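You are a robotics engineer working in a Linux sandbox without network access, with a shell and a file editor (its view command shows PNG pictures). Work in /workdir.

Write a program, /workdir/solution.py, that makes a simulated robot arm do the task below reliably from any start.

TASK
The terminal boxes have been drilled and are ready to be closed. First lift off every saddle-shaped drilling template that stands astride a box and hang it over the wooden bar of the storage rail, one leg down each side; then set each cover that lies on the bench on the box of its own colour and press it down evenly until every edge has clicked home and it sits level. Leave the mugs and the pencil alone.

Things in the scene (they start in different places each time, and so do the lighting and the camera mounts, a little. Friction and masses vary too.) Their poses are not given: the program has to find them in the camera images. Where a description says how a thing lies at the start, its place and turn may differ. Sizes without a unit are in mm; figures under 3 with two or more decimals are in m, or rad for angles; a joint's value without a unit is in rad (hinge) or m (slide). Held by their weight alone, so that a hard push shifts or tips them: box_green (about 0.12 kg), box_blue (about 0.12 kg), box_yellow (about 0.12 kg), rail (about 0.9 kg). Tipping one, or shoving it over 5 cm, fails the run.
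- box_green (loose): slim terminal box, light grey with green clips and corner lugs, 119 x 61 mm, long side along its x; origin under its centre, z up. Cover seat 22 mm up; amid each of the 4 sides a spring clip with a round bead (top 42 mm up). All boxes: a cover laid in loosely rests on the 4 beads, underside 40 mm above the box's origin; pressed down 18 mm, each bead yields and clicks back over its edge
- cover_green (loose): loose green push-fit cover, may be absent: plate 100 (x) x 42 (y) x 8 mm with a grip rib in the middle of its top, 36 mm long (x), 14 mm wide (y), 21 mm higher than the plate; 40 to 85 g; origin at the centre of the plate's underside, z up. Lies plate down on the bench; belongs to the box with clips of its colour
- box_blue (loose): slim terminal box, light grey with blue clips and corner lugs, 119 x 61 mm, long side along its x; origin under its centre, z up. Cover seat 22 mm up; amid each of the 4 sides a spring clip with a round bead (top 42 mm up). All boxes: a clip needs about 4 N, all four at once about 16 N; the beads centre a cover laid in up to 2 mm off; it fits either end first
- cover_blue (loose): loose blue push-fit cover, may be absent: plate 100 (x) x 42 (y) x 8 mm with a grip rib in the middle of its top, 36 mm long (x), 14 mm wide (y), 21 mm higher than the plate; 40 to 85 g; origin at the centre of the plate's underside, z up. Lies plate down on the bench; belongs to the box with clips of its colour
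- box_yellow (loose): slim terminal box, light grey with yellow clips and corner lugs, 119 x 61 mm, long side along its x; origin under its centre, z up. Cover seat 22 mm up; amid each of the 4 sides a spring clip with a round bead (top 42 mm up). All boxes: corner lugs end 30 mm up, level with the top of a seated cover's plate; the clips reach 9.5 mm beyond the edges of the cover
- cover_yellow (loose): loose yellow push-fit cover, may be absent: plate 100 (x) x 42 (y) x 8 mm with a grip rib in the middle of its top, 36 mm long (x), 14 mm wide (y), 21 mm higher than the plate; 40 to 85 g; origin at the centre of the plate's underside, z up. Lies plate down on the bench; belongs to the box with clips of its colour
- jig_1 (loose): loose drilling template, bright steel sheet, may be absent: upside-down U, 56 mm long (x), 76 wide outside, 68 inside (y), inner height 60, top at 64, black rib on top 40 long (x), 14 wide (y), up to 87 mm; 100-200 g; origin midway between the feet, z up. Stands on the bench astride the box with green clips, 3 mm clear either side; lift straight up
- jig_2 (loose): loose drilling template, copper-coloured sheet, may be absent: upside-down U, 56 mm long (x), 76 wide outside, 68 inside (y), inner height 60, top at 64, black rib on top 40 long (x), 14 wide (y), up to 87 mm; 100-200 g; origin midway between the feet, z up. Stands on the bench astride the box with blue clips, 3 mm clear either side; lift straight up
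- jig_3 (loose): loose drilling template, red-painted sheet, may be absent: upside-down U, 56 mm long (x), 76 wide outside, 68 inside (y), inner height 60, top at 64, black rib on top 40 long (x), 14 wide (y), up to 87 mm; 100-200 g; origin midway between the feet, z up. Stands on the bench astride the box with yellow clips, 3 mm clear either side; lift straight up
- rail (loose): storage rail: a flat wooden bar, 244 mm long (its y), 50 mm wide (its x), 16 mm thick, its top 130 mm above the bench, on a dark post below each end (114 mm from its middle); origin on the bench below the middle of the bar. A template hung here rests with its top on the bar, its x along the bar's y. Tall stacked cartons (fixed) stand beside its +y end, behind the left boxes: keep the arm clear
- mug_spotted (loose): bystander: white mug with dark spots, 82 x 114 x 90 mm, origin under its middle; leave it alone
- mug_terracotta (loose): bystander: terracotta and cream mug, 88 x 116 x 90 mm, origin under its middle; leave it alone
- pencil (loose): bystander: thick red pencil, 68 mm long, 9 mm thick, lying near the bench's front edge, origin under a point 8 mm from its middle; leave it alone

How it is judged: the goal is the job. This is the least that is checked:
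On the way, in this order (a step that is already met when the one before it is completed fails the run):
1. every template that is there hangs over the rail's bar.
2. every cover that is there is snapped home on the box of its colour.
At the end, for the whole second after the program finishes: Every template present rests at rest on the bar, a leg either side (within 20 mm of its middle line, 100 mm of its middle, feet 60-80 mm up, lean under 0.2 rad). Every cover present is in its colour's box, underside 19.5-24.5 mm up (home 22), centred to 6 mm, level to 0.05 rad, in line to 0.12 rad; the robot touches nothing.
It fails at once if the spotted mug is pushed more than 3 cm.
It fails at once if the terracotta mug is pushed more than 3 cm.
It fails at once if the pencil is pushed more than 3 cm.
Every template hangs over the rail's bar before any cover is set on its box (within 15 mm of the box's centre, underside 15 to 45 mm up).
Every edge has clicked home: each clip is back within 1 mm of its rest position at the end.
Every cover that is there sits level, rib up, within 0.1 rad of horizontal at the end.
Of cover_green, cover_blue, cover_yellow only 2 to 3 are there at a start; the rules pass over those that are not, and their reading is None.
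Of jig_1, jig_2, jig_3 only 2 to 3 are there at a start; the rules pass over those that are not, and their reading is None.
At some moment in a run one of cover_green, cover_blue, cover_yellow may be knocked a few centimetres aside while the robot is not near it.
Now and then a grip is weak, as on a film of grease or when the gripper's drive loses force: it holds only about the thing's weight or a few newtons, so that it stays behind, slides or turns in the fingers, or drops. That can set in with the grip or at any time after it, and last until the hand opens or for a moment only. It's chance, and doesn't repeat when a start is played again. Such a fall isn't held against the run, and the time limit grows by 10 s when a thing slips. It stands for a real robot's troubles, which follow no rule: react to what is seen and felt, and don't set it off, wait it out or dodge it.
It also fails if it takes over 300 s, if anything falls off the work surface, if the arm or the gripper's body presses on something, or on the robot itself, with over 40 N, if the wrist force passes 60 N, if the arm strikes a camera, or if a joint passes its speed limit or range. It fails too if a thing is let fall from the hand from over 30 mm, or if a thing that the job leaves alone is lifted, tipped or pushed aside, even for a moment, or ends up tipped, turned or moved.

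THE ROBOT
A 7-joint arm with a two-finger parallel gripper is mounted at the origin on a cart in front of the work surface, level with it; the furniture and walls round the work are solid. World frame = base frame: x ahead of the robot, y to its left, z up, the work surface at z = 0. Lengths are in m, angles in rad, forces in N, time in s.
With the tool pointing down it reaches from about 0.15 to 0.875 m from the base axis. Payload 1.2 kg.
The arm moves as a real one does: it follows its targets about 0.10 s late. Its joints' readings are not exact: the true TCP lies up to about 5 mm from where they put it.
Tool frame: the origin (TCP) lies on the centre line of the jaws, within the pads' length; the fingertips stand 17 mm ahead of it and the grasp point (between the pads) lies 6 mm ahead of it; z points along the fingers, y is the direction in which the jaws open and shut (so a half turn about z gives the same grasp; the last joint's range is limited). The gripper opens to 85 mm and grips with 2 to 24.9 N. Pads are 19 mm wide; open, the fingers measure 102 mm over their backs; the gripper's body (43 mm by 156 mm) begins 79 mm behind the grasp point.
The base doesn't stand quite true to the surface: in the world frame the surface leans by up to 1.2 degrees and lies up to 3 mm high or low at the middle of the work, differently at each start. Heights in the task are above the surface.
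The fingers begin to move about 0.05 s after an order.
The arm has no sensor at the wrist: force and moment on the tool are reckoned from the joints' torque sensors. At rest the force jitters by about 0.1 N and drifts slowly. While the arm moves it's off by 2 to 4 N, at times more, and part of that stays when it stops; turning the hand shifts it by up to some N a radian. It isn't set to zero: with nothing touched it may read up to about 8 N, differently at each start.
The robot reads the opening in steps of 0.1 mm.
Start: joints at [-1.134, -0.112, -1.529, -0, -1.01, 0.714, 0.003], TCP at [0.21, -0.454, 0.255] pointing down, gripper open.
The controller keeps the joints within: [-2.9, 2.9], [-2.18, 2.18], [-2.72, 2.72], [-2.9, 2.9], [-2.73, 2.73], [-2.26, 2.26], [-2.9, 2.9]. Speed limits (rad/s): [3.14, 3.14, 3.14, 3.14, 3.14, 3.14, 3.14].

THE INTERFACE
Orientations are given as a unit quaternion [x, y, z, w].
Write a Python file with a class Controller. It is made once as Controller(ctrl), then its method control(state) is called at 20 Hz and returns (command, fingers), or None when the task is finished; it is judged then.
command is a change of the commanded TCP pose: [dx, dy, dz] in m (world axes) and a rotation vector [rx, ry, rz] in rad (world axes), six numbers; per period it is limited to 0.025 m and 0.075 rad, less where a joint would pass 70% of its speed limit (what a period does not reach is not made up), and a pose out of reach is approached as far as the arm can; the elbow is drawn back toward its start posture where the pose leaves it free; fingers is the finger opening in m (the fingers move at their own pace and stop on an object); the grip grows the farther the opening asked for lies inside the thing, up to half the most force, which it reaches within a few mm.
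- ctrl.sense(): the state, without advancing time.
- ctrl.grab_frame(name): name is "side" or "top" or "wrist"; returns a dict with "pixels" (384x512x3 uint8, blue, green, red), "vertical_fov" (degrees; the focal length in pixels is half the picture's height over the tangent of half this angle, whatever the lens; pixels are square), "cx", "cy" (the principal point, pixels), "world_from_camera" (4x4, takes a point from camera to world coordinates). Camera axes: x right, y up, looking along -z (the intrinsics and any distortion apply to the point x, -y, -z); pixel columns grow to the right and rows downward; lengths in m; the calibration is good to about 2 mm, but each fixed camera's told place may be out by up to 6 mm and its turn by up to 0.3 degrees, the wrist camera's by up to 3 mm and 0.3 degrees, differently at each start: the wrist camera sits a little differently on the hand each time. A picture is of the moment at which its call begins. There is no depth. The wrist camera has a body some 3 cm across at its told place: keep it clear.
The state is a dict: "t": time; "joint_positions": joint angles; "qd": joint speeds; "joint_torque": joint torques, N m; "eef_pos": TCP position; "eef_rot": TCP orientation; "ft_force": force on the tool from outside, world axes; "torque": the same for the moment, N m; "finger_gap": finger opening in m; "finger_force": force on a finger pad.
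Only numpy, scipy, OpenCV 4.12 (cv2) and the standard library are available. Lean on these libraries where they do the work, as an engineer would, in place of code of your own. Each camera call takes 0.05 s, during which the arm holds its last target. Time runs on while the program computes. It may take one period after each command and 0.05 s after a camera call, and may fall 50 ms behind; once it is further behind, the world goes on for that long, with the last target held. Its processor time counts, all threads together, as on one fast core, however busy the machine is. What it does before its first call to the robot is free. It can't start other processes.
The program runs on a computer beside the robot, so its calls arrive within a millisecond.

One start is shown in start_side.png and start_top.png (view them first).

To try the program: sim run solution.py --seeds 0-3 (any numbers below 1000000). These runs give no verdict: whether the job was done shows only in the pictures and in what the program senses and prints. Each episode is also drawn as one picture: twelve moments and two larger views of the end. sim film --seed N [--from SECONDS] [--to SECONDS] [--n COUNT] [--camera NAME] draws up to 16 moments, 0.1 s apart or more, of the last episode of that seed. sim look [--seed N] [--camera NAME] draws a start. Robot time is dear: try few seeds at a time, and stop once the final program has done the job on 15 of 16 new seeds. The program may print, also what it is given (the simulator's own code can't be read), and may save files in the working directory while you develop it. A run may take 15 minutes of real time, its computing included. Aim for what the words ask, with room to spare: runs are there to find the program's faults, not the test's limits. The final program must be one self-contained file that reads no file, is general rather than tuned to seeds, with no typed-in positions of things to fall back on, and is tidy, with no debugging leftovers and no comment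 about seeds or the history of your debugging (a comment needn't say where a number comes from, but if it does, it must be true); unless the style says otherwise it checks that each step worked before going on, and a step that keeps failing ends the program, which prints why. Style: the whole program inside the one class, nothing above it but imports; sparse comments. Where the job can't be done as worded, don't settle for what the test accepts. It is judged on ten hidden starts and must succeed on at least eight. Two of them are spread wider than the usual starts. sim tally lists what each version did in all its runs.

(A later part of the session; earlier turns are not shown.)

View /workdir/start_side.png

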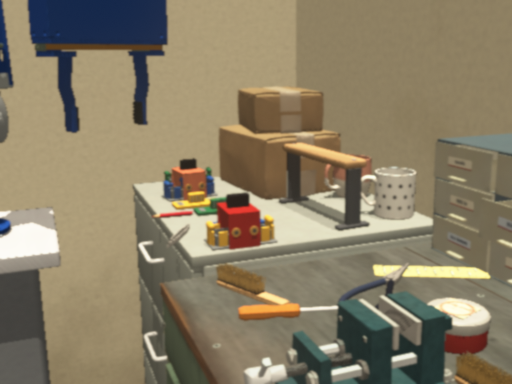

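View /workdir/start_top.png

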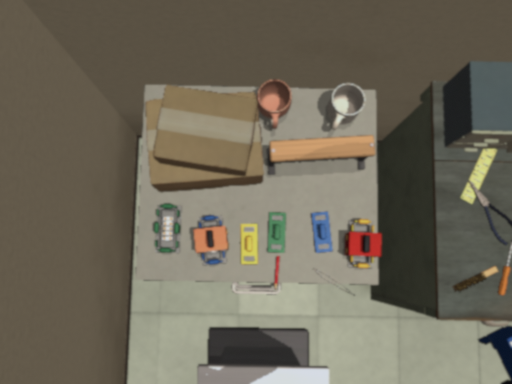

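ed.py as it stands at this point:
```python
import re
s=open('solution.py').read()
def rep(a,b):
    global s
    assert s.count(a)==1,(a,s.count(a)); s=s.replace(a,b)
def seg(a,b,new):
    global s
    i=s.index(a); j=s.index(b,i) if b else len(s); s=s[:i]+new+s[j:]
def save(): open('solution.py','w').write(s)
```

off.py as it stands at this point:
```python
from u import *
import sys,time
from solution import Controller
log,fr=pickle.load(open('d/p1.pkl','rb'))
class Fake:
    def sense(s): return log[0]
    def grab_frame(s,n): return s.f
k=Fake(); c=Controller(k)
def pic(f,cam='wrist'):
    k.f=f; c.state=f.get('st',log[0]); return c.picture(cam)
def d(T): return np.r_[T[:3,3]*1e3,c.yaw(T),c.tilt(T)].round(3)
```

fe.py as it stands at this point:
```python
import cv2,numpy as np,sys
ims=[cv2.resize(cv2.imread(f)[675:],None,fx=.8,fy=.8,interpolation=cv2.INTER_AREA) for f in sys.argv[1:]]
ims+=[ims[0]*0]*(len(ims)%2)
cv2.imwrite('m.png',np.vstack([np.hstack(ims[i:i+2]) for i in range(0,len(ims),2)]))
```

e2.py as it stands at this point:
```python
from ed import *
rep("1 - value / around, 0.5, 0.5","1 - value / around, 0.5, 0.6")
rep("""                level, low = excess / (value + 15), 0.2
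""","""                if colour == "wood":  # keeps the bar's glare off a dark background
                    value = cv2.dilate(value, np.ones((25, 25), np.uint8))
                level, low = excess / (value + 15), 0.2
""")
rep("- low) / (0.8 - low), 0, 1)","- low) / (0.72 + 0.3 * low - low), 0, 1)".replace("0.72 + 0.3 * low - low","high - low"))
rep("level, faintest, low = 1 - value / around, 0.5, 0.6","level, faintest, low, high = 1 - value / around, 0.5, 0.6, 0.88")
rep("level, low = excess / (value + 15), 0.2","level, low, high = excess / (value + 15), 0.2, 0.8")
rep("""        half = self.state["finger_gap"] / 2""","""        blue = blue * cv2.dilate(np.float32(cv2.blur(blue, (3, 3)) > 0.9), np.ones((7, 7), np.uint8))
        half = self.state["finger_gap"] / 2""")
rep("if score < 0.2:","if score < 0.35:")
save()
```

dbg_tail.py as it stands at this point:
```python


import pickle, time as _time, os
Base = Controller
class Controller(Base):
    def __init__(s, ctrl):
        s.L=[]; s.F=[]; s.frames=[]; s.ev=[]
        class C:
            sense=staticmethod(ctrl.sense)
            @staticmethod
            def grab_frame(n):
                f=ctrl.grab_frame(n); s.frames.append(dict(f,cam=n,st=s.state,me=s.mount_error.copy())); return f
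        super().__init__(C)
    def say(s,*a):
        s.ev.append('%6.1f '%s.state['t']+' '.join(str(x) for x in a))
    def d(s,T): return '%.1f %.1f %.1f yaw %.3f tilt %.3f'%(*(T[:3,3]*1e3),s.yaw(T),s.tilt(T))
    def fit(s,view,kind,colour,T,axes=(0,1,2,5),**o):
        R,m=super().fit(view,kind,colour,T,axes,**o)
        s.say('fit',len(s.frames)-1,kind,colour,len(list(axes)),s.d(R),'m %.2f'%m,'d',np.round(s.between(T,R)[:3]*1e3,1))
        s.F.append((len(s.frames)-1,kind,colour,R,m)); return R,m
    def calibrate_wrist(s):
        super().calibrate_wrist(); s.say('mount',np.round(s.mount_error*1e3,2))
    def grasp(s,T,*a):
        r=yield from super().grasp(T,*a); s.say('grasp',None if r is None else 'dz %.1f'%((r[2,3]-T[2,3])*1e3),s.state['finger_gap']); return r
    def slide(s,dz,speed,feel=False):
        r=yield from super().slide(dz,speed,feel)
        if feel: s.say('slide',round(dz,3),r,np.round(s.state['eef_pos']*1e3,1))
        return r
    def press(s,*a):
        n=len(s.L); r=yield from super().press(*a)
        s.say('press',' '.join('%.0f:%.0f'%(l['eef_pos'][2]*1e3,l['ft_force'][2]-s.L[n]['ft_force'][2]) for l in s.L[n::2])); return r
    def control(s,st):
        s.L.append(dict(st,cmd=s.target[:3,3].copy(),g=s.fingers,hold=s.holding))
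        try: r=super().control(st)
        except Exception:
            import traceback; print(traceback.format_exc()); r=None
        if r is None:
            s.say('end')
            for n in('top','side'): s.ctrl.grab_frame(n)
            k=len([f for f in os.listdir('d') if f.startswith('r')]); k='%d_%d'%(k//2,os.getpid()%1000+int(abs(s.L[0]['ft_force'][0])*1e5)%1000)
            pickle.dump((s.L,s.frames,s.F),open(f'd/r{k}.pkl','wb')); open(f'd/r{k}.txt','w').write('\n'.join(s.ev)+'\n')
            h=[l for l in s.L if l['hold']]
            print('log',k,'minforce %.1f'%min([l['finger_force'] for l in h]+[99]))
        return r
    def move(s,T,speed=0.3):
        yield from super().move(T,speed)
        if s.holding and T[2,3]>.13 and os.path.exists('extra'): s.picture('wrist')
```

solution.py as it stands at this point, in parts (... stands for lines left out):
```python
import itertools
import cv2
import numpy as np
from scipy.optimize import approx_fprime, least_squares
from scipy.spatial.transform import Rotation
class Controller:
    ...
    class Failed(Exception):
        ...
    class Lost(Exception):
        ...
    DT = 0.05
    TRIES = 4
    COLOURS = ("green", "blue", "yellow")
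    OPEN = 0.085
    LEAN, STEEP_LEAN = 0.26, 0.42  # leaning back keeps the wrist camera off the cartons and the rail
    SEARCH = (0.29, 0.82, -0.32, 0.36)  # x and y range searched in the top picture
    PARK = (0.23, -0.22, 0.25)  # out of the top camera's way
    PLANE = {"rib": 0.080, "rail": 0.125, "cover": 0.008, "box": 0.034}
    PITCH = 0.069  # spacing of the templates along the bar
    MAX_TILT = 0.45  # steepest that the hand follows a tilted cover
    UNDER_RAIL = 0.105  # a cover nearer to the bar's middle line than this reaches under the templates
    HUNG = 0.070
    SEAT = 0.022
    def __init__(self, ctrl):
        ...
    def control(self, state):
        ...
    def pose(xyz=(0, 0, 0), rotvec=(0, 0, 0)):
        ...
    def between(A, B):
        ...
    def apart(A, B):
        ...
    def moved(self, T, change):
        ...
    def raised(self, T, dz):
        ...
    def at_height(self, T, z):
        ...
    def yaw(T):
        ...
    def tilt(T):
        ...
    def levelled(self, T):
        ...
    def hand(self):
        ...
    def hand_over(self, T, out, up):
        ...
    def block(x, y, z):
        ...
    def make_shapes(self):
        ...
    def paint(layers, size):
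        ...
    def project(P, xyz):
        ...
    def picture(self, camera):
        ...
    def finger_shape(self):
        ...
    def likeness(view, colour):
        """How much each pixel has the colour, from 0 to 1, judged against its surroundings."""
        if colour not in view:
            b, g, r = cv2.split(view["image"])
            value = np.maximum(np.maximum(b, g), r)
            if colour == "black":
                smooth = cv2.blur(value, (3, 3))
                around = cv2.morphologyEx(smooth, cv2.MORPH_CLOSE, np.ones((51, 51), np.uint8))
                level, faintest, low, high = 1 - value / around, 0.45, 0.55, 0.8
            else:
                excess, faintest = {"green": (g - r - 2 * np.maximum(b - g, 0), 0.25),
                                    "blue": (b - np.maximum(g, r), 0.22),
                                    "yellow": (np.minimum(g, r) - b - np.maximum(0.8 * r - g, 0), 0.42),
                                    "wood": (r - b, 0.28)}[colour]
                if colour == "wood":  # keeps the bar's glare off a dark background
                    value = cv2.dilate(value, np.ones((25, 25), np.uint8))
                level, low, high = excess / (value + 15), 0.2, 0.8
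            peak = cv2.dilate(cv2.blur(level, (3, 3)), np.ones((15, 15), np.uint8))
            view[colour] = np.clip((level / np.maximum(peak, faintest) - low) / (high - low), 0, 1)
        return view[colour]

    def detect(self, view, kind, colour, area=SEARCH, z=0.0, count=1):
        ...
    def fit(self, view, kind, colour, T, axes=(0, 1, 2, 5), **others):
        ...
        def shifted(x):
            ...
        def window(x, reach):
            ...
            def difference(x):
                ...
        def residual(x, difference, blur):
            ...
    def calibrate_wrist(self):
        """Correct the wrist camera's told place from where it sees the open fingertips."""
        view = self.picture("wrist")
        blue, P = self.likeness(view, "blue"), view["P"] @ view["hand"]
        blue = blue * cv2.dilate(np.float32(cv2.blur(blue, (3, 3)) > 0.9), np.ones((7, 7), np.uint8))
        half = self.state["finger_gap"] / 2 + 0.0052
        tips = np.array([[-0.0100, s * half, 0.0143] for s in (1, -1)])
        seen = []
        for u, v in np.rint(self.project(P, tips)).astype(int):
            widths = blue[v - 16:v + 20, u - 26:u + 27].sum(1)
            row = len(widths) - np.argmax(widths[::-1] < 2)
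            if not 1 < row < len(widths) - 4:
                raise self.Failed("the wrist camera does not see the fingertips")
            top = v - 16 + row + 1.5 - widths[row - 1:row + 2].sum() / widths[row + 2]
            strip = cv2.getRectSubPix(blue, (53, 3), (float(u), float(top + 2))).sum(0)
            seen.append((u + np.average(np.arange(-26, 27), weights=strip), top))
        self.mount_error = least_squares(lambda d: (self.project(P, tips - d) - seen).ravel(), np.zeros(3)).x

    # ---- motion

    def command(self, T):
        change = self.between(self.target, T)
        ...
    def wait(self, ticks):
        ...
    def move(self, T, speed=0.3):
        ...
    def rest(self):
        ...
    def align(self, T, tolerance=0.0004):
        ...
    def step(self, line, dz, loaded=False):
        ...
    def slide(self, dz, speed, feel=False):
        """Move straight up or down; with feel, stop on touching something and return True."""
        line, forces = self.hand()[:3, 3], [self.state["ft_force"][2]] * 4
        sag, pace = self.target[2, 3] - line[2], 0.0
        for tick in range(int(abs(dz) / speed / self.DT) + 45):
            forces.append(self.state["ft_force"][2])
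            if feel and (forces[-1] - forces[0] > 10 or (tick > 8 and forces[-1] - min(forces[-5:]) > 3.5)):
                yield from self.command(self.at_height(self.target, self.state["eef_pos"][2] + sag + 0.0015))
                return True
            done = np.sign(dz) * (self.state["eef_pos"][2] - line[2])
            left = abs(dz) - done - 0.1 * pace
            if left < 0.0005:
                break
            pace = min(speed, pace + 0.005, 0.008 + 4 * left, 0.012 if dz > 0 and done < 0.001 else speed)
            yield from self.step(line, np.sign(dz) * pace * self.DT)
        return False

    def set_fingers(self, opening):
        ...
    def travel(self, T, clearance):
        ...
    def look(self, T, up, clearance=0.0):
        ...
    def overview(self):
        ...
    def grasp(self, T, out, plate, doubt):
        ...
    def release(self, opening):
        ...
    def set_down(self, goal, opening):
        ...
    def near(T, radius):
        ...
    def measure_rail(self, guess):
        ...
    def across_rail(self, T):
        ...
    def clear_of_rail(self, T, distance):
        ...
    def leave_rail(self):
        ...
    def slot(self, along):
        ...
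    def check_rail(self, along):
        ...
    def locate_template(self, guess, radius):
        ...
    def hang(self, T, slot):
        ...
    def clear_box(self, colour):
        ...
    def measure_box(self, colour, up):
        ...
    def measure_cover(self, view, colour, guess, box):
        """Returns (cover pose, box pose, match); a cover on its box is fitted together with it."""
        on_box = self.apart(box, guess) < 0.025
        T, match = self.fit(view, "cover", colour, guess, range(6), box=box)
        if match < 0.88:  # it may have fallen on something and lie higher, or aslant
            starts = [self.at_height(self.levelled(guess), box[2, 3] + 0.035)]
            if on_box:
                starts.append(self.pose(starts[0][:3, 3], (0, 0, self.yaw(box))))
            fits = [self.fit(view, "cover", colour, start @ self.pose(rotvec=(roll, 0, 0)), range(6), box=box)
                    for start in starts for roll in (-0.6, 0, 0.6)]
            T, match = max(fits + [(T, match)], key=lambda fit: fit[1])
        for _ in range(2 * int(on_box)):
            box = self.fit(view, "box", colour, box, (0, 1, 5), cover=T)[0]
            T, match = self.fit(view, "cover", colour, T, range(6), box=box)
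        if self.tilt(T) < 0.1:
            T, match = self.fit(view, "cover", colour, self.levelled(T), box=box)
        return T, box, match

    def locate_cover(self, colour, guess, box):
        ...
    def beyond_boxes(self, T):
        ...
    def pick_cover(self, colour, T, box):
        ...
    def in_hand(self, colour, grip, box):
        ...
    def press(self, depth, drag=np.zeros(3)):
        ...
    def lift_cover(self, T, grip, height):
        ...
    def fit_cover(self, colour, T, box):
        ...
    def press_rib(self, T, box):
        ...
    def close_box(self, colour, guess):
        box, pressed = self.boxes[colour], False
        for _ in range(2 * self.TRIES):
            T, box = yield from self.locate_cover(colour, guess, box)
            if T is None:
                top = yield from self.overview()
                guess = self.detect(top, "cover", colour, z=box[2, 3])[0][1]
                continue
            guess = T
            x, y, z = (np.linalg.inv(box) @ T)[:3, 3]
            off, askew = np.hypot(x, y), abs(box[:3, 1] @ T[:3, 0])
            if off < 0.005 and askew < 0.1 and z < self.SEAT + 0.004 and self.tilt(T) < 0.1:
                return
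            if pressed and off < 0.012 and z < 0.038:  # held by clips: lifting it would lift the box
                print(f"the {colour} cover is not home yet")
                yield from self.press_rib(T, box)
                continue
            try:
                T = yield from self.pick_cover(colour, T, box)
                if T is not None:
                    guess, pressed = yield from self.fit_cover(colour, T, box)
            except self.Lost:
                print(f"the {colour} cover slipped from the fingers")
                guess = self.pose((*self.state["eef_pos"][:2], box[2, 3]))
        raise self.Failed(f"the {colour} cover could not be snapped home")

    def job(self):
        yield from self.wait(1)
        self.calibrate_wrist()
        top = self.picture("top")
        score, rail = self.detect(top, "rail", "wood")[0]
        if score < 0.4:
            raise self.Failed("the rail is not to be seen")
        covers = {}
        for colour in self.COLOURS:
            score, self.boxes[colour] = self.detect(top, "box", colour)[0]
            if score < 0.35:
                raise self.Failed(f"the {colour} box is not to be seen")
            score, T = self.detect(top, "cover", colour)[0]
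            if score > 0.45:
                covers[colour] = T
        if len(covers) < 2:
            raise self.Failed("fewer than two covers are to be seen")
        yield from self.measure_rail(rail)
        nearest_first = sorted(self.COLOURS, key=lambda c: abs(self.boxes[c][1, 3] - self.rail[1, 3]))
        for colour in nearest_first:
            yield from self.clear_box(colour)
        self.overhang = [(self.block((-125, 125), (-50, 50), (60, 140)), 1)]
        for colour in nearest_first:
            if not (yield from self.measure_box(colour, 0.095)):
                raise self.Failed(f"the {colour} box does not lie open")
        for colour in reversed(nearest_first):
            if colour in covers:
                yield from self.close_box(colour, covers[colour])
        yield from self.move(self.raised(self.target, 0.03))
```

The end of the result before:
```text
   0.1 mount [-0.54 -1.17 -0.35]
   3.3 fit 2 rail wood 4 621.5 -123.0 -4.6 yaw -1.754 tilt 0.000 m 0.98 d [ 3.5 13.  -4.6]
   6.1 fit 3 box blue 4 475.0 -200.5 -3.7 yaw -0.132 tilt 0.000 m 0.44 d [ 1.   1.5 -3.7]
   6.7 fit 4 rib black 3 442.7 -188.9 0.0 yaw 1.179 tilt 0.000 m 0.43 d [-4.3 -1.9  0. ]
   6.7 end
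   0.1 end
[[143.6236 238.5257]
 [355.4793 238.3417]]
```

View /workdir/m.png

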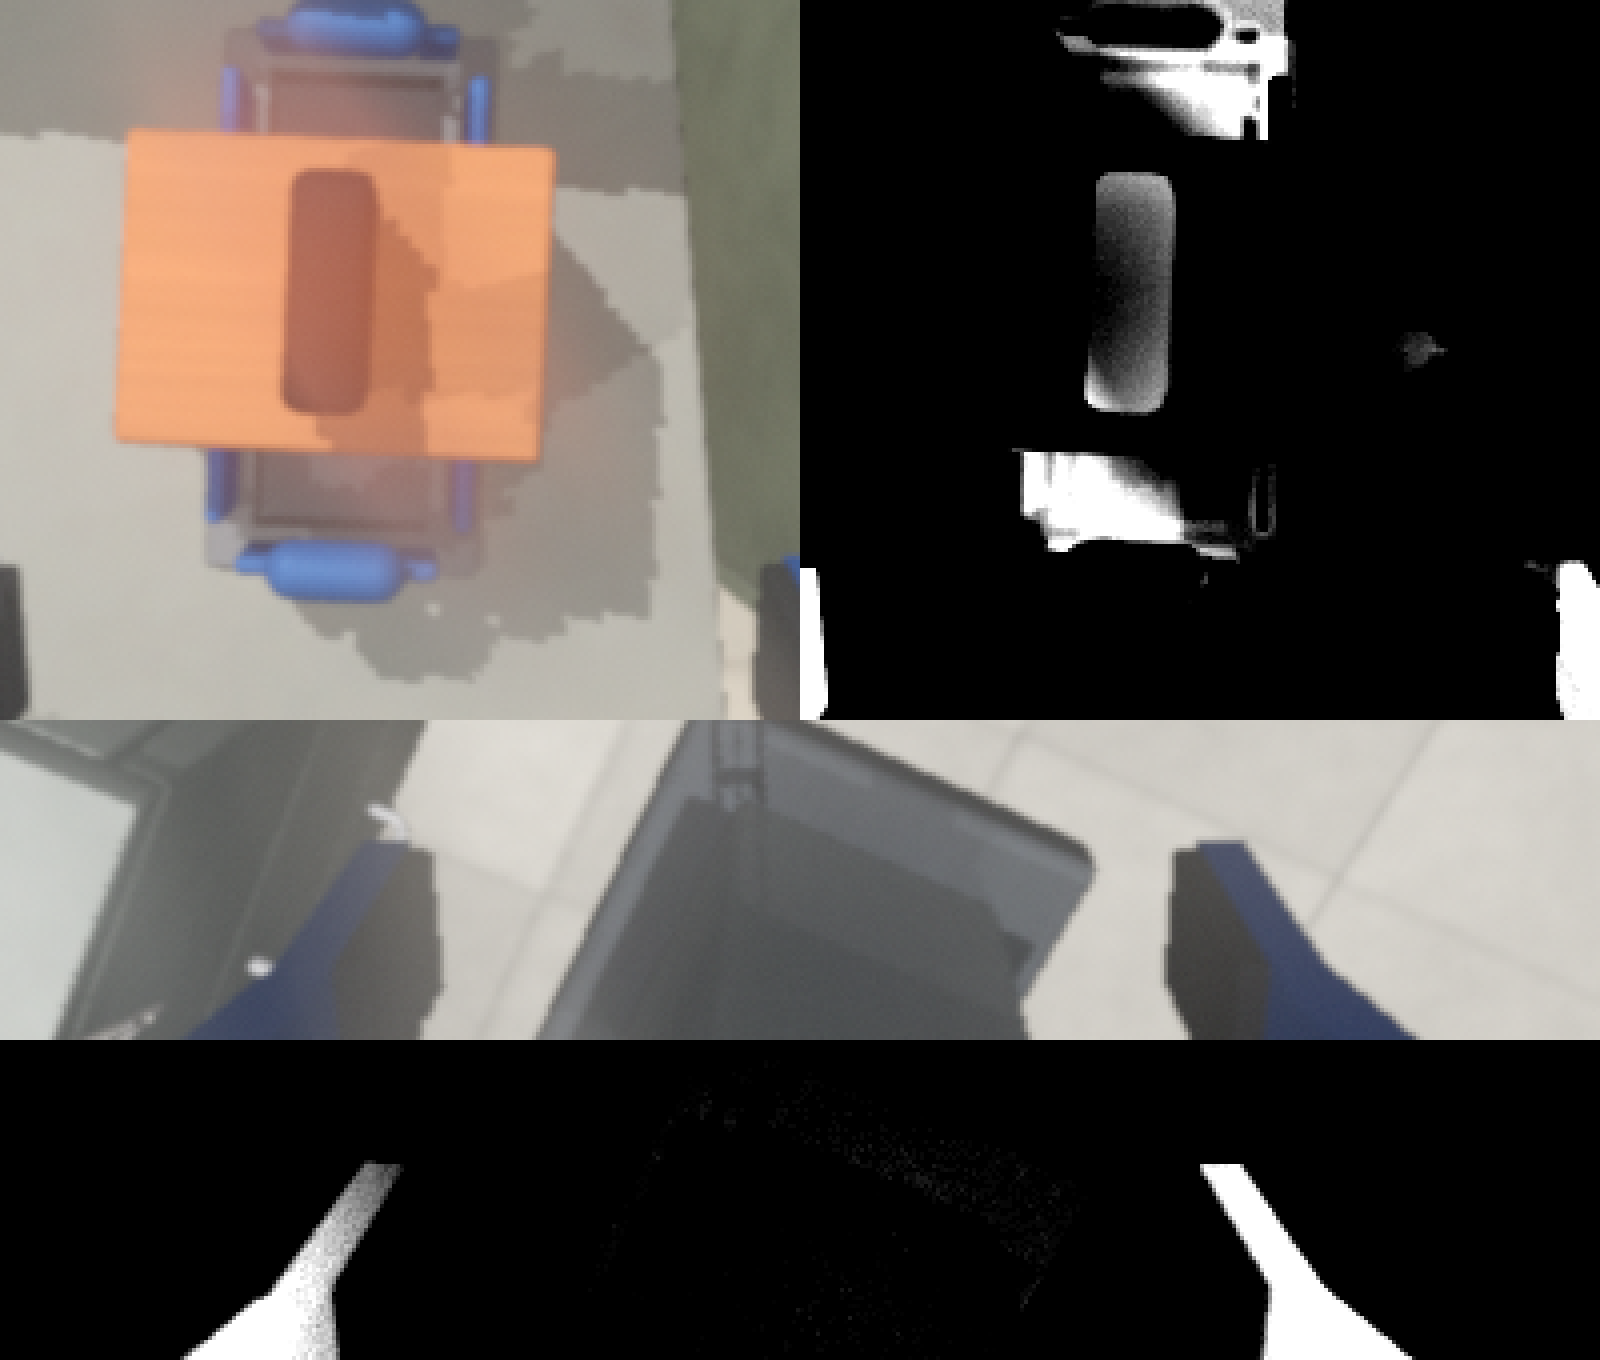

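```bash
cd /workdir; cp solution.py sol_prev.py; cat > e12.py <<'E'
from ed import *
rep("""                level, faintest, low, high = 1 - value / around, 0.45, 0.55, 0.8
""","""                level, faintest, low, reach = 1 - value / around, 0.2, 0.55, 25
""")
rep("np.maximum(b - g, 0), 0.25)","np.maximum(b - g, 0), 0.15)")
rep("np.maximum(g, r), 0.22)","np.maximum(g, r), 0.11)")
rep("- g, 0), 0.42)","- g, 0), 0.3)")
rep("(r - b, 0.28)","(r - b, 0.2)")
rep("level, low, high = excess / (value + 15), 0.2, 0.8","level, low, reach = excess / (value + 15), 0.2, 15")
rep("np.ones((15, 15), np.uint8))","np.ones((reach, reach), np.uint8))")
rep("(high - low)","(0.8 - low)")
rep("""                raise self.Failed("the wrist camera does not see the fingertips")
""","""                return False
""")
rep('''"""Correct the wrist camera's told place from where it sees the open fingertips."""''','''"""Correct the wrist camera's told place from where it sees the open fingertips, if it does."""''')
rep("""        self.mount_error = least_squares(lambda d: (self.project(P, tips - d) - seen).ravel(), np.zeros(3)).x
""","""        error = least_squares(lambda d: (self.project(P, tips - d) - seen).ravel(), np.zeros(3)).x
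        plausible = np.linalg.norm(error) < 0.006
        if plausible:
            self.mount_error = error
        return plausible
""")
rep("""        self.calibrate_wrist()
""","""        if not self.calibrate_wrist():
            print("the fingertips are not clear to be seen: using the wrist camera's told place")
""")
save()
E
python3 e12.py; sed -i "s/super().calibrate_wrist(); s.say('mount',np.round(s.mount_error\*1e3,2))/r=super().calibrate_wrist(); s.say('mount',np.round(s.mount_error*1e3,2)); return r/" dbg_tail.py
cat > reg.py <<'E'
import sys,glob,importlib,collections
from off import *
import off
C=importlib.import_module(sys.argv[1]).Controller; c=C(k); off.c=c; a=float(sys.argv[2])
def haze(f):
    if not a: return f
    return dict(f,pixels=np.uint8(np.clip(f['pixels']*(1-a)+a*200+np.random.randn(384,512,3)*1.5,0,255)))
S=collections.defaultdict(list); seen=set()
for fn in sorted(glob.glob('old/r*.pkl')+glob.glob('d/r*.pkl'),key=lambda f:-__import__('os').path.getmtime(f)):
    L,fr,F=pickle.load(open(fn,'rb')); key=round(fr[0]['vertical_fov'],4)
    if key in seen or any(x in fn for x in('0_1104','1_1028','2_1202','3_822','8_222','9_326','10_811','11_910','1_1705')): continue
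    seen.add(key); c.overhang=[]; c.mount_error=np.zeros(3); k.f=haze(fr[0]); c.state=fr[0]['st']
    try: ok=c.calibrate_wrist()
    except Exception: ok=False
    if ok is False: S['calfail'].append((1,0,0,fn))
    else: S['cal'].append((1,np.linalg.norm(c.mount_error-fr[1]['me'])*1e3,0,fn))
    if len(fr)<4: continue
    v=pic(haze(fr[1]),'top'); v0=pic(fr[1],'top')
    s,T=c.detect(v,'rail','wood')[0]; S['toprail'].append((s,c.apart(T,F[0][3])*1e3,0,fn))
    for col in c.COLOURS:
        present=any(x[1]=='cover' and x[2]==col for x in F) if len(F)>5 else None
        if present is not None: S['topcov' if present else 'topnocov'].append((c.detect(v,'cover',col)[0][0],0,0,fn))
        B=[x[3] for x in F if x[1]=='box' and x[2]==col]; (s,T),(s2,_)=c.detect(v,'box',col,count=2)
        if B: S['topbox'].append((s,c.apart(T,B[0])*1e3,(s2-s)*10,fn))
    best={}
    for i,kind,col,T,m in F:
        if (i,kind) not in best or m>=best[i,kind][2]-.01: best[i,kind]=(col,T,m)
    for (i,kind),(col,T,m) in best.items():
        f=fr[i]; c.mount_error=f['me']; v=pic(haze(f)); G=c.pose((.003,-.003,0))@T; o={}
        if kind=='rail':
            v["free"]*=c.paint([([(c.block((-170,-85),(-60,60),(120,)),1)],v["P"]@T)],(512,384))==0; R,mm=c.fit(v,kind,col,G)
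        elif kind=='rib':
            G=c.detect(v,'rib','black',c.near(G,.025),T[2,3])[0][1]; R,mm=c.fit(v,kind,col,G,(0,1,5))
            if m<.5: print('  weak',fn,d(R),mm); continue
        elif kind=='box':
            if (i,'cover') in best: continue
            R,mm=c.fit(v,kind,col,c.detect(v,'box',col,c.near(G,.04),0)[0][1]); kind='boxopen' if m>.72 else 'boxjig'
        else:
            if (i,'box') in best: o={'box':best[i,'box'][1]}
            R,mm=c.fit(v,kind,col,G,range(6),**o); S['tilt'].append((1,abs(c.tilt(R)-c.tilt(T))*100,0,fn))
        S[kind].append((mm,c.apart(R,T)*1e3,abs(R[2,3]-T[2,3])*1e3,fn+':%d'%i))
for q,x in S.items():
    A=np.array([y[:3] for y in x],float); print('%-9s n=%3d match %.2f..%.2f dxy mean %.2f max %.2f dz max %.2f'%(q,len(x),A[:,0].min(),A[:,0].max(),A[:,1].mean(),A[:,1].max(),A[:,2].max()),x[A[:,0].argmin()][3],x[A[:,1].argmax()][3])
E
(python3 reg.py solution 0 > o1 2>&1 & python3 reg.py solution 0.35 > o2 2>&1 & python3 reg.py sol_prev 0.35 > o3 2>&1; wait); tail -n 20 o1 o2 o3
```

```text
==> o1 <==
cal       n=  1 match 1.00..1.00 dxy mean 1.29 max 1.29 dz max 0.00 d/r1_363.pkl d/r1_363.pkl

==> o2 <==
calfail   n=  1 match 1.00..1.00 dxy mean 0.00 max 0.00 dz max 0.00 d/r1_363.pkl d/r1_363.pkl

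==> o3 <==
calfail   n=  1 match 1.00..1.00 dxy mean 0.00 max 0.00 dz max 0.00 d/r1_363.pkl d/r1_363.pkl
```

```bash
cd /workdir; sed -i "s/key=round(fr\[0\]\['vertical_fov'\],4)/key=tuple(np.round(fr[1]['world_from_camera'][:3,3],4))/" reg.py; (python3 reg.py solution 0 > o1 2>&1 & python3 reg.py solution 0.35 > o2 2>&1 & python3 reg.py sol_prev 0.35 > o3 2>&1; wait); tail -n 20 o1 o2 o3
```

```text
==> o1 <==
  weak d/r0_280.pkl [ 475.66  -201.034    0.      -0.122    0.   ] 0.8836106
cal       n= 17 match 1.00..1.00 dxy mean 0.11 max 1.29 dz max 0.00 d/r1_363.pkl d/r1_363.pkl
toprail   n= 16 match 0.84..0.89 dxy mean 8.16 max 13.50 dz max 0.00 old/r2_1045.pkl d/r0_280.pkl
topbox    n= 46 match 0.64..0.83 dxy mean 6.98 max 12.55 dz max -2.62 old/r2_1045.pkl old/r0_389.pkl
rail      n= 16 match 0.97..0.99 dxy mean 0.12 max 0.28 dz max 0.90 old/r7_509.pkl:2 old/r6_1196.pkl:2
boxjig    n= 38 match 0.44..0.55 dxy mean 0.11 max 0.59 dz max 3.38 d/r0_280.pkl:3 old/r4_1838.pkl:3
topcov    n= 34 match 0.75..0.84 dxy mean 0.00 max 0.00 dz max 0.00 old/r0_1381.pkl old/r0_639.pkl
rib       n= 77 match 0.82..0.92 dxy mean 0.05 max 0.24 dz max 0.00 old/r3_1067.pkl:11 old/r2_1045.pkl:7
boxopen   n= 53 match 0.86..0.94 dxy mean 0.01 max 0.05 dz max 0.38 old/r7_509.pkl:3 old/r6_586.pkl:12
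tilt      n=176 match 1.00..1.00 dxy mean 2.78 max 12.47 dz max 0.00 old/r0_639.pkl old/r0_389.pkl
cover     n=176 match 0.93..0.99 dxy mean 0.13 max 0.77 dz max 3.26 old/r4_622.pkl:23 old/r0_389.pkl:21
topnocov  n= 11 match 0.11..0.31 dxy mean 0.00 max 0.00 dz max 0.00 old/r5_1623.pkl old/r7_509.pkl

==> o2 <==
  weak d/r0_280.pkl [ 475.63  -201.025    0.      -0.119    0.   ] 0.87392807
cal       n= 17 match 1.00..1.00 dxy mean 0.09 max 0.15 dz max 0.00 d/r1_363.pkl old/r2_475.pkl
toprail   n= 16 match 0.85..0.89 dxy mean 8.16 max 13.50 dz max 0.00 old/r2_1045.pkl d/r0_280.pkl
topbox    n= 46 match 0.53..0.77 dxy mean 6.98 max 12.55 dz max -2.14 old/r0_1381.pkl old/r0_389.pkl
rail      n= 16 match 0.90..0.98 dxy mean 0.33 max 0.80 dz max 2.84 old/r5_1623.pkl:2 old/r5_1623.pkl:2
boxjig    n= 38 match 0.44..0.54 dxy mean 0.12 max 0.60 dz max 3.33 d/r0_280.pkl:3 old/r4_1838.pkl:3
topcov    n= 34 match 0.64..0.83 dxy mean 0.00 max 0.00 dz max 0.00 old/r0_1381.pkl old/r0_639.pkl
rib       n= 77 match 0.80..0.91 dxy mean 0.05 max 0.22 dz max 0.00 old/r6_586.pkl:5 old/r5_1122.pkl:6
boxopen   n= 53 match 0.82..0.93 dxy mean 0.05 max 0.12 dz max 0.82 old/r7_509.pkl:3 old/r0_389.pkl:10
tilt      n=176 match 1.00..1.00 dxy mean 2.89 max 8.89 dz max 0.00 old/r0_639.pkl old/r7_509.pkl
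cover     n=176 match 0.91..0.99 dxy mean 0.15 max 0.49 dz max 1.61 old/r0_1381.pkl:24 old/r3_1067.pkl:25
topnocov  n= 11 match 0.11..0.16 dxy mean 0.00 max 0.00 dz max 0.00 old/r4_622.pkl old/r7_509.pkl

==> o3 <==
  weak d/r0_280.pkl [ 442.737 -190.966    0.      -2.095    0.   ] 0.05387193
calfail   n=  7 match 1.00..1.00 dxy mean 0.00 max 0.00 dz max 0.00 d/r1_363.pkl d/r1_363.pkl
toprail   n= 16 match 0.65..0.87 dxy mean 8.16 max 13.50 dz max 0.00 old/r0_1381.pkl d/r0_280.pkl
topbox    n= 46 match 0.25..0.77 dxy mean 6.84 max 12.55 dz max -0.16 old/r0_1381.pkl old/r0_389.pkl
rail      n= 16 match 0.50..0.85 dxy mean 4.74 max 7.63 dz max 34.91 old/r5_1623.pkl:2 old/r5_1623.pkl:2
boxjig    n= 38 match 0.34..0.54 dxy mean 0.15 max 0.55 dz max 2.94 old/r1_613.pkl:7 old/r4_1838.pkl:3
topcov    n= 34 match 0.41..0.82 dxy mean 0.00 max 0.00 dz max 0.00 old/r0_1381.pkl old/r0_639.pkl
rib       n= 77 match 0.35..0.91 dxy mean 0.10 max 1.19 dz max 0.00 old/r1_613.pkl:9 old/r1_613.pkl:9
boxopen   n= 53 match 0.61..0.92 dxy mean 0.08 max 0.27 dz max 1.64 old/r7_509.pkl:3 old/r7_509.pkl:3
tilt      n=176 match 1.00..1.00 dxy mean 3.87 max 15.41 dz max 0.00 old/r0_639.pkl old/r7_509.pkl
cover     n=176 match 0.73..0.99 dxy mean 0.20 max 0.73 dz max 3.15 old/r7_509.pkl:21 old/r0_1381.pkl:22
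topnocov  n= 11 match 0.06..0.16 dxy mean 0.00 max 0.00 dz max 0.00 old/r2_1045.pkl old/r7_509.pkl
cal       n= 10 match 1.00..1.00 dxy mean 0.12 max 0.27 dz max 0.00 old/r5_1122.pkl old/r4_622.pkl
```

```bash
cd /workdir; cat > t7.py <<'E'
from off import *
import glob
out=[];bench=[]
for fn in glob.glob('old/r*.pkl'):
    if any(x in fn for x in('0_1104','1_1028','2_1202','3_822','8_222','9_326','10_811','11_910')): continue
    L,fr,F=pickle.load(open(fn,'rb')); box={}; done=set()
    for i,kind,col,T,m in F:
        f=fr[i]
        if f['st']['finger_gap']>.05 and i not in done and col in box and (kind=='cover' or (kind=='box' and any(x[0]==i and x[1]=='cover' for x in F))):
            done.add(i); c.mount_error=f['me']; v=pic(f); B=box[col]
            last=[x[3] for x in F if x[0]==i and x[1]=='cover'][-1]
            on=c.apart(last,B)<.02
            G=c.detect(v,'cover',col,c.near(last,.03),B[2,3]+.022*on)[0][1]
            R,B2,mm=c.measure_cover(v,col,G,B); R6,m6=c.fit(v,'cover',col,R,range(6),box=B2); R4,m4=c.fit(v,'cover',col,c.levelled(R),box=B2)
            (out if on else bench).append((round((R[2,3]-B[2,3])*1e3,1),round(c.tilt(R),3),round(c.tilt(R6),3),round(c.apart(R,B2)*1e3,1),round(float(m6-m4),3),round(float(mm),2)))
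        if kind=='box' and m>.72: box[col]=T
print(np.array(sorted(out))); print(np.array(sorted(bench,key=lambda x:-x[2])[:8]))
E
python3 t7.py
```

```text
[[20.8    0.     0.     2.    -0.     0.95 ]
 [21.1    0.     0.     1.6    0.     0.97 ]
 [21.3    0.     0.003  1.4   -0.     0.96 ]
 [21.4    0.     0.028  1.8    0.     0.95 ]
 [21.4    0.     0.028  1.9   -0.     0.94 ]
 [21.4    0.     0.029  1.3    0.     0.96 ]
 [21.5    0.     0.009  1.4    0.     0.96 ]
 [21.7    0.     0.003  1.    -0.     0.95 ]
 [21.9    0.     0.04   1.7   -0.     0.95 ]
 [22.     0.     0.     0.7    0.     0.97 ]
 [22.     0.     0.     1.4   -0.     0.96 ]
 [22.     0.     0.008  0.4   -0.     0.96 ]
 [22.     0.     0.012  1.6    0.001  0.97 ]
 [22.     0.     0.034  2.1    0.002  0.97 ]
 [22.1    0.     0.017  0.5    0.001  0.97 ]
 [22.2    0.     0.024  1.1    0.002  0.97 ]
 [22.2    0.     0.026  1.9    0.001  0.96 ]
 [22.2    0.     0.027  1.6    0.     0.96 ]
 [22.2    0.     0.028  1.2    0.001  0.96 ]
 [22.3    0.     0.     0.8    0.     0.95 ]
 [22.3    0.     0.007  2.     0.001  0.96 ]
 [22.3    0.     0.023  1.7   -0.001  0.96 ]
 [22.4    0.     0.021  1.7    0.001  0.96 ]
 [22.4    0.     0.03   1.7   -0.     0.97 ]
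 [22.5    0.     0.     1.8    0.     0.96 ]
 [22.5    0.102  0.092  2.3   -0.001  0.95 ]
 [22.6    0.     0.001  1.     0.001  0.97 ]
 [22.6    0.     0.016  1.4    0.     0.97 ]
 [22.7    0.     0.052  0.6    0.001  0.95 ]
 [22.9    0.     0.027  1.1    0.001  0.95 ]
 [23.     0.     0.     1.3    0.     0.96 ]
 [23.1    0.     0.     1.1    0.     0.95 ]
 [23.1    0.     0.026  1.6    0.001  0.96 ]
 [23.2    0.     0.04   0.8    0.     0.96 ]
 [23.4    0.     0.001  1.5   -0.002  0.96 ]
 [23.4    0.     0.015  0.4    0.     0.96 ]
 [23.5    0.     0.05   1.5    0.003  0.95 ]
 [23.6    0.     0.025  1.5    0.002  0.92 ]
 [23.8    0.     0.038  1.4    0.002  0.95 ]
 [23.9    0.     0.     1.3   -0.     0.95 ]
 [31.3    0.198  0.186  3.5    0.033  0.96 ]
 [31.3    0.204  0.204  2.3    0.032  0.96 ]
 [31.9    0.2    0.2    0.3    0.025  0.97 ]
 [32.1    0.191  0.187  5.6    0.036  0.97 ]
 [33.3    0.216  0.213  5.7    0.044  0.96 ]]
[[ -1.3     0.716   0.681 393.5     0.014   0.64 ]
 [ -1.8     0.217   0.208 391.     -0.017   0.84 ]
 [ -2.      0.203   0.208 392.2    -0.019   0.88 ]
 [ -1.9     0.175   0.175 390.7    -0.021   0.89 ]
 [  1.2     0.103   0.098 388.2    -0.004   0.92 ]
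 [ -3.5     0.      0.094 394.3    -0.007   0.97 ]
 [  1.      0.      0.089 391.1     0.002   0.95 ]
 [  1.8     0.      0.07  392.4     0.002   0.96 ]]
```

```bash
cd /workdir; cat > e13.py <<'E'
from ed import *
rep("""        if self.tilt(T) < 0.1:
            T, match = self.fit(view, "cover", colour, self.levelled(T), box=box)
        return T, box, match
""","""        level, level_match = self.fit(view, "cover", colour, self.levelled(T), box=box)
        if self.tilt(T) < 0.1 or level_match > match - 0.005:
            return level, box, level_match
        return T, box, match
""")
rep("z < self.SEAT + 0.004","z < self.SEAT + 0.0045")
rep("if score > 0.45:","if score > 0.5:")
save()
E
python3 e13.py; python3 t7.py | sed -n '26p;39,45p'; md5sum solution.py; for s in 301 305; do sim run solution.py --seeds $s --film | grep -v "^  printed"; done; sim run solution.py --seeds 400-407 --film | grep -v "^  printed"; python3 fe.py $(ls -t pics/film_*_301.png|head -1) $(ls -t pics/film_*_305.png|head -1) pics/film_*_40[0-7].png
```

View /workdir/m.png

```text
 [22.5    0.     0.     1.8    0.     0.96 ]
 [23.8    0.     0.038  1.4    0.002  0.95 ]
 [23.9    0.     0.     1.3   -0.     0.95 ]
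 [31.3    0.198  0.186  3.5    0.033  0.96 ]
 [31.3    0.204  0.204  2.3    0.032  0.96 ]
 [31.9    0.2    0.2    0.3    0.025  0.97 ]
 [32.1    0.191  0.187  5.6    0.036  0.97 ]
 [33.3    0.216  0.213  5.7    0.044  0.96 ]]
99f9941bd32f766bda1b5507b4d73dac  solution.py
seed 301: ran (119.81 s, 1.36 s of it while the program computed)
  peaks (forces smoothed over 0.04 s; joint_speed as a share of its limit): {'wrist_N': 18.01, 'joint_speed': 0.51}
    done after 119 s
seed 301 drawn, picture: /workdir/pics/film_47_301.png
1 run
seed 305: ran (115.02 s, 1.87 s of it while the program computed)
  peaks (forces smoothed over 0.04 s; joint_speed as a share of its limit): {'wrist_N': 21.46, 'joint_speed': 0.54}
    done after 114 s
seed 305 drawn, picture: /workdir/pics/film_48_305.png
1 run
seed 400: ran (99.93 s, 1.48 s of it while the program computed)
  peaks (forces smoothed over 0.04 s; joint_speed as a share of its limit): {'wrist_N': 18.92, 'joint_speed': 0.67}
    done after 99 s
seed 401: ran (132.12 s, 2.27 s of it while the program computed)
  peaks (forces smoothed over 0.04 s; joint_speed as a share of its limit): {'wrist_N': 19.52, 'joint_speed': 0.52}
    done after 131 s
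seed 402: ran (111.04 s, 1.74 s of it while the program computed)
  peaks (forces smoothed over 0.04 s; joint_speed as a share of its limit): {'wrist_N': 19.57, 'joint_speed': 0.49}
    done after 110 s
seed 403: ran (123.57 s, 2.12 s of it while the program computed)
  peaks (forces smoothed over 0.04 s; joint_speed as a share of its limit): {'wrist_N': 18.36, 'joint_speed': 0.52}
    done after 122 s
seed 404: ran (124.92 s, 1.93 s of it while the program computed)
  peaks (forces smoothed over 0.04 s; joint_speed as a share of its limit): {'wrist_N': 19.29, 'joint_speed': 0.52}
    done after 124 s
seed 405: ran (123.82 s, 1.47 s of it while the program computed)
  peaks (forces smoothed over 0.04 s; joint_speed as a share of its limit): {'wrist_N': 18.74, 'joint_speed': 0.51}
    done after 123 s
seed 406: ran (110.02 s, 2.17 s of it while the program computed)
  peaks (forces smoothed over 0.04 s; joint_speed as a share of its limit): {'wrist_N': 20.42, 'joint_speed': 0.51}
    done after 109 s
seed 407: ran (95.95 s, 1.75 s of it while the program computed)
  peaks (forces smoothed over 0.04 s; joint_speed as a share of its limit): {'wrist_N': 19.74, 'joint_speed': 0.51}
    done after 95 s
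seed 400 drawn, picture: /workdir/pics/film_56_400.png
seed 401 drawn, picture: /workdir/pics/film_56_401.png
seed 402 drawn, picture: /workdir/pics/film_56_402.png
seed 403 drawn, picture: /workdir/pics/film_56_403.png
seed 404 drawn, picture: /workdir/pics/film_56_404.png
seed 405 drawn, picture: /workdir/pics/film_56_405.png
seed 406 drawn, picture: /workdir/pics/film_56_406.png
seed 407 drawn, picture: /workdir/pics/film_56_407.png
8 run
```

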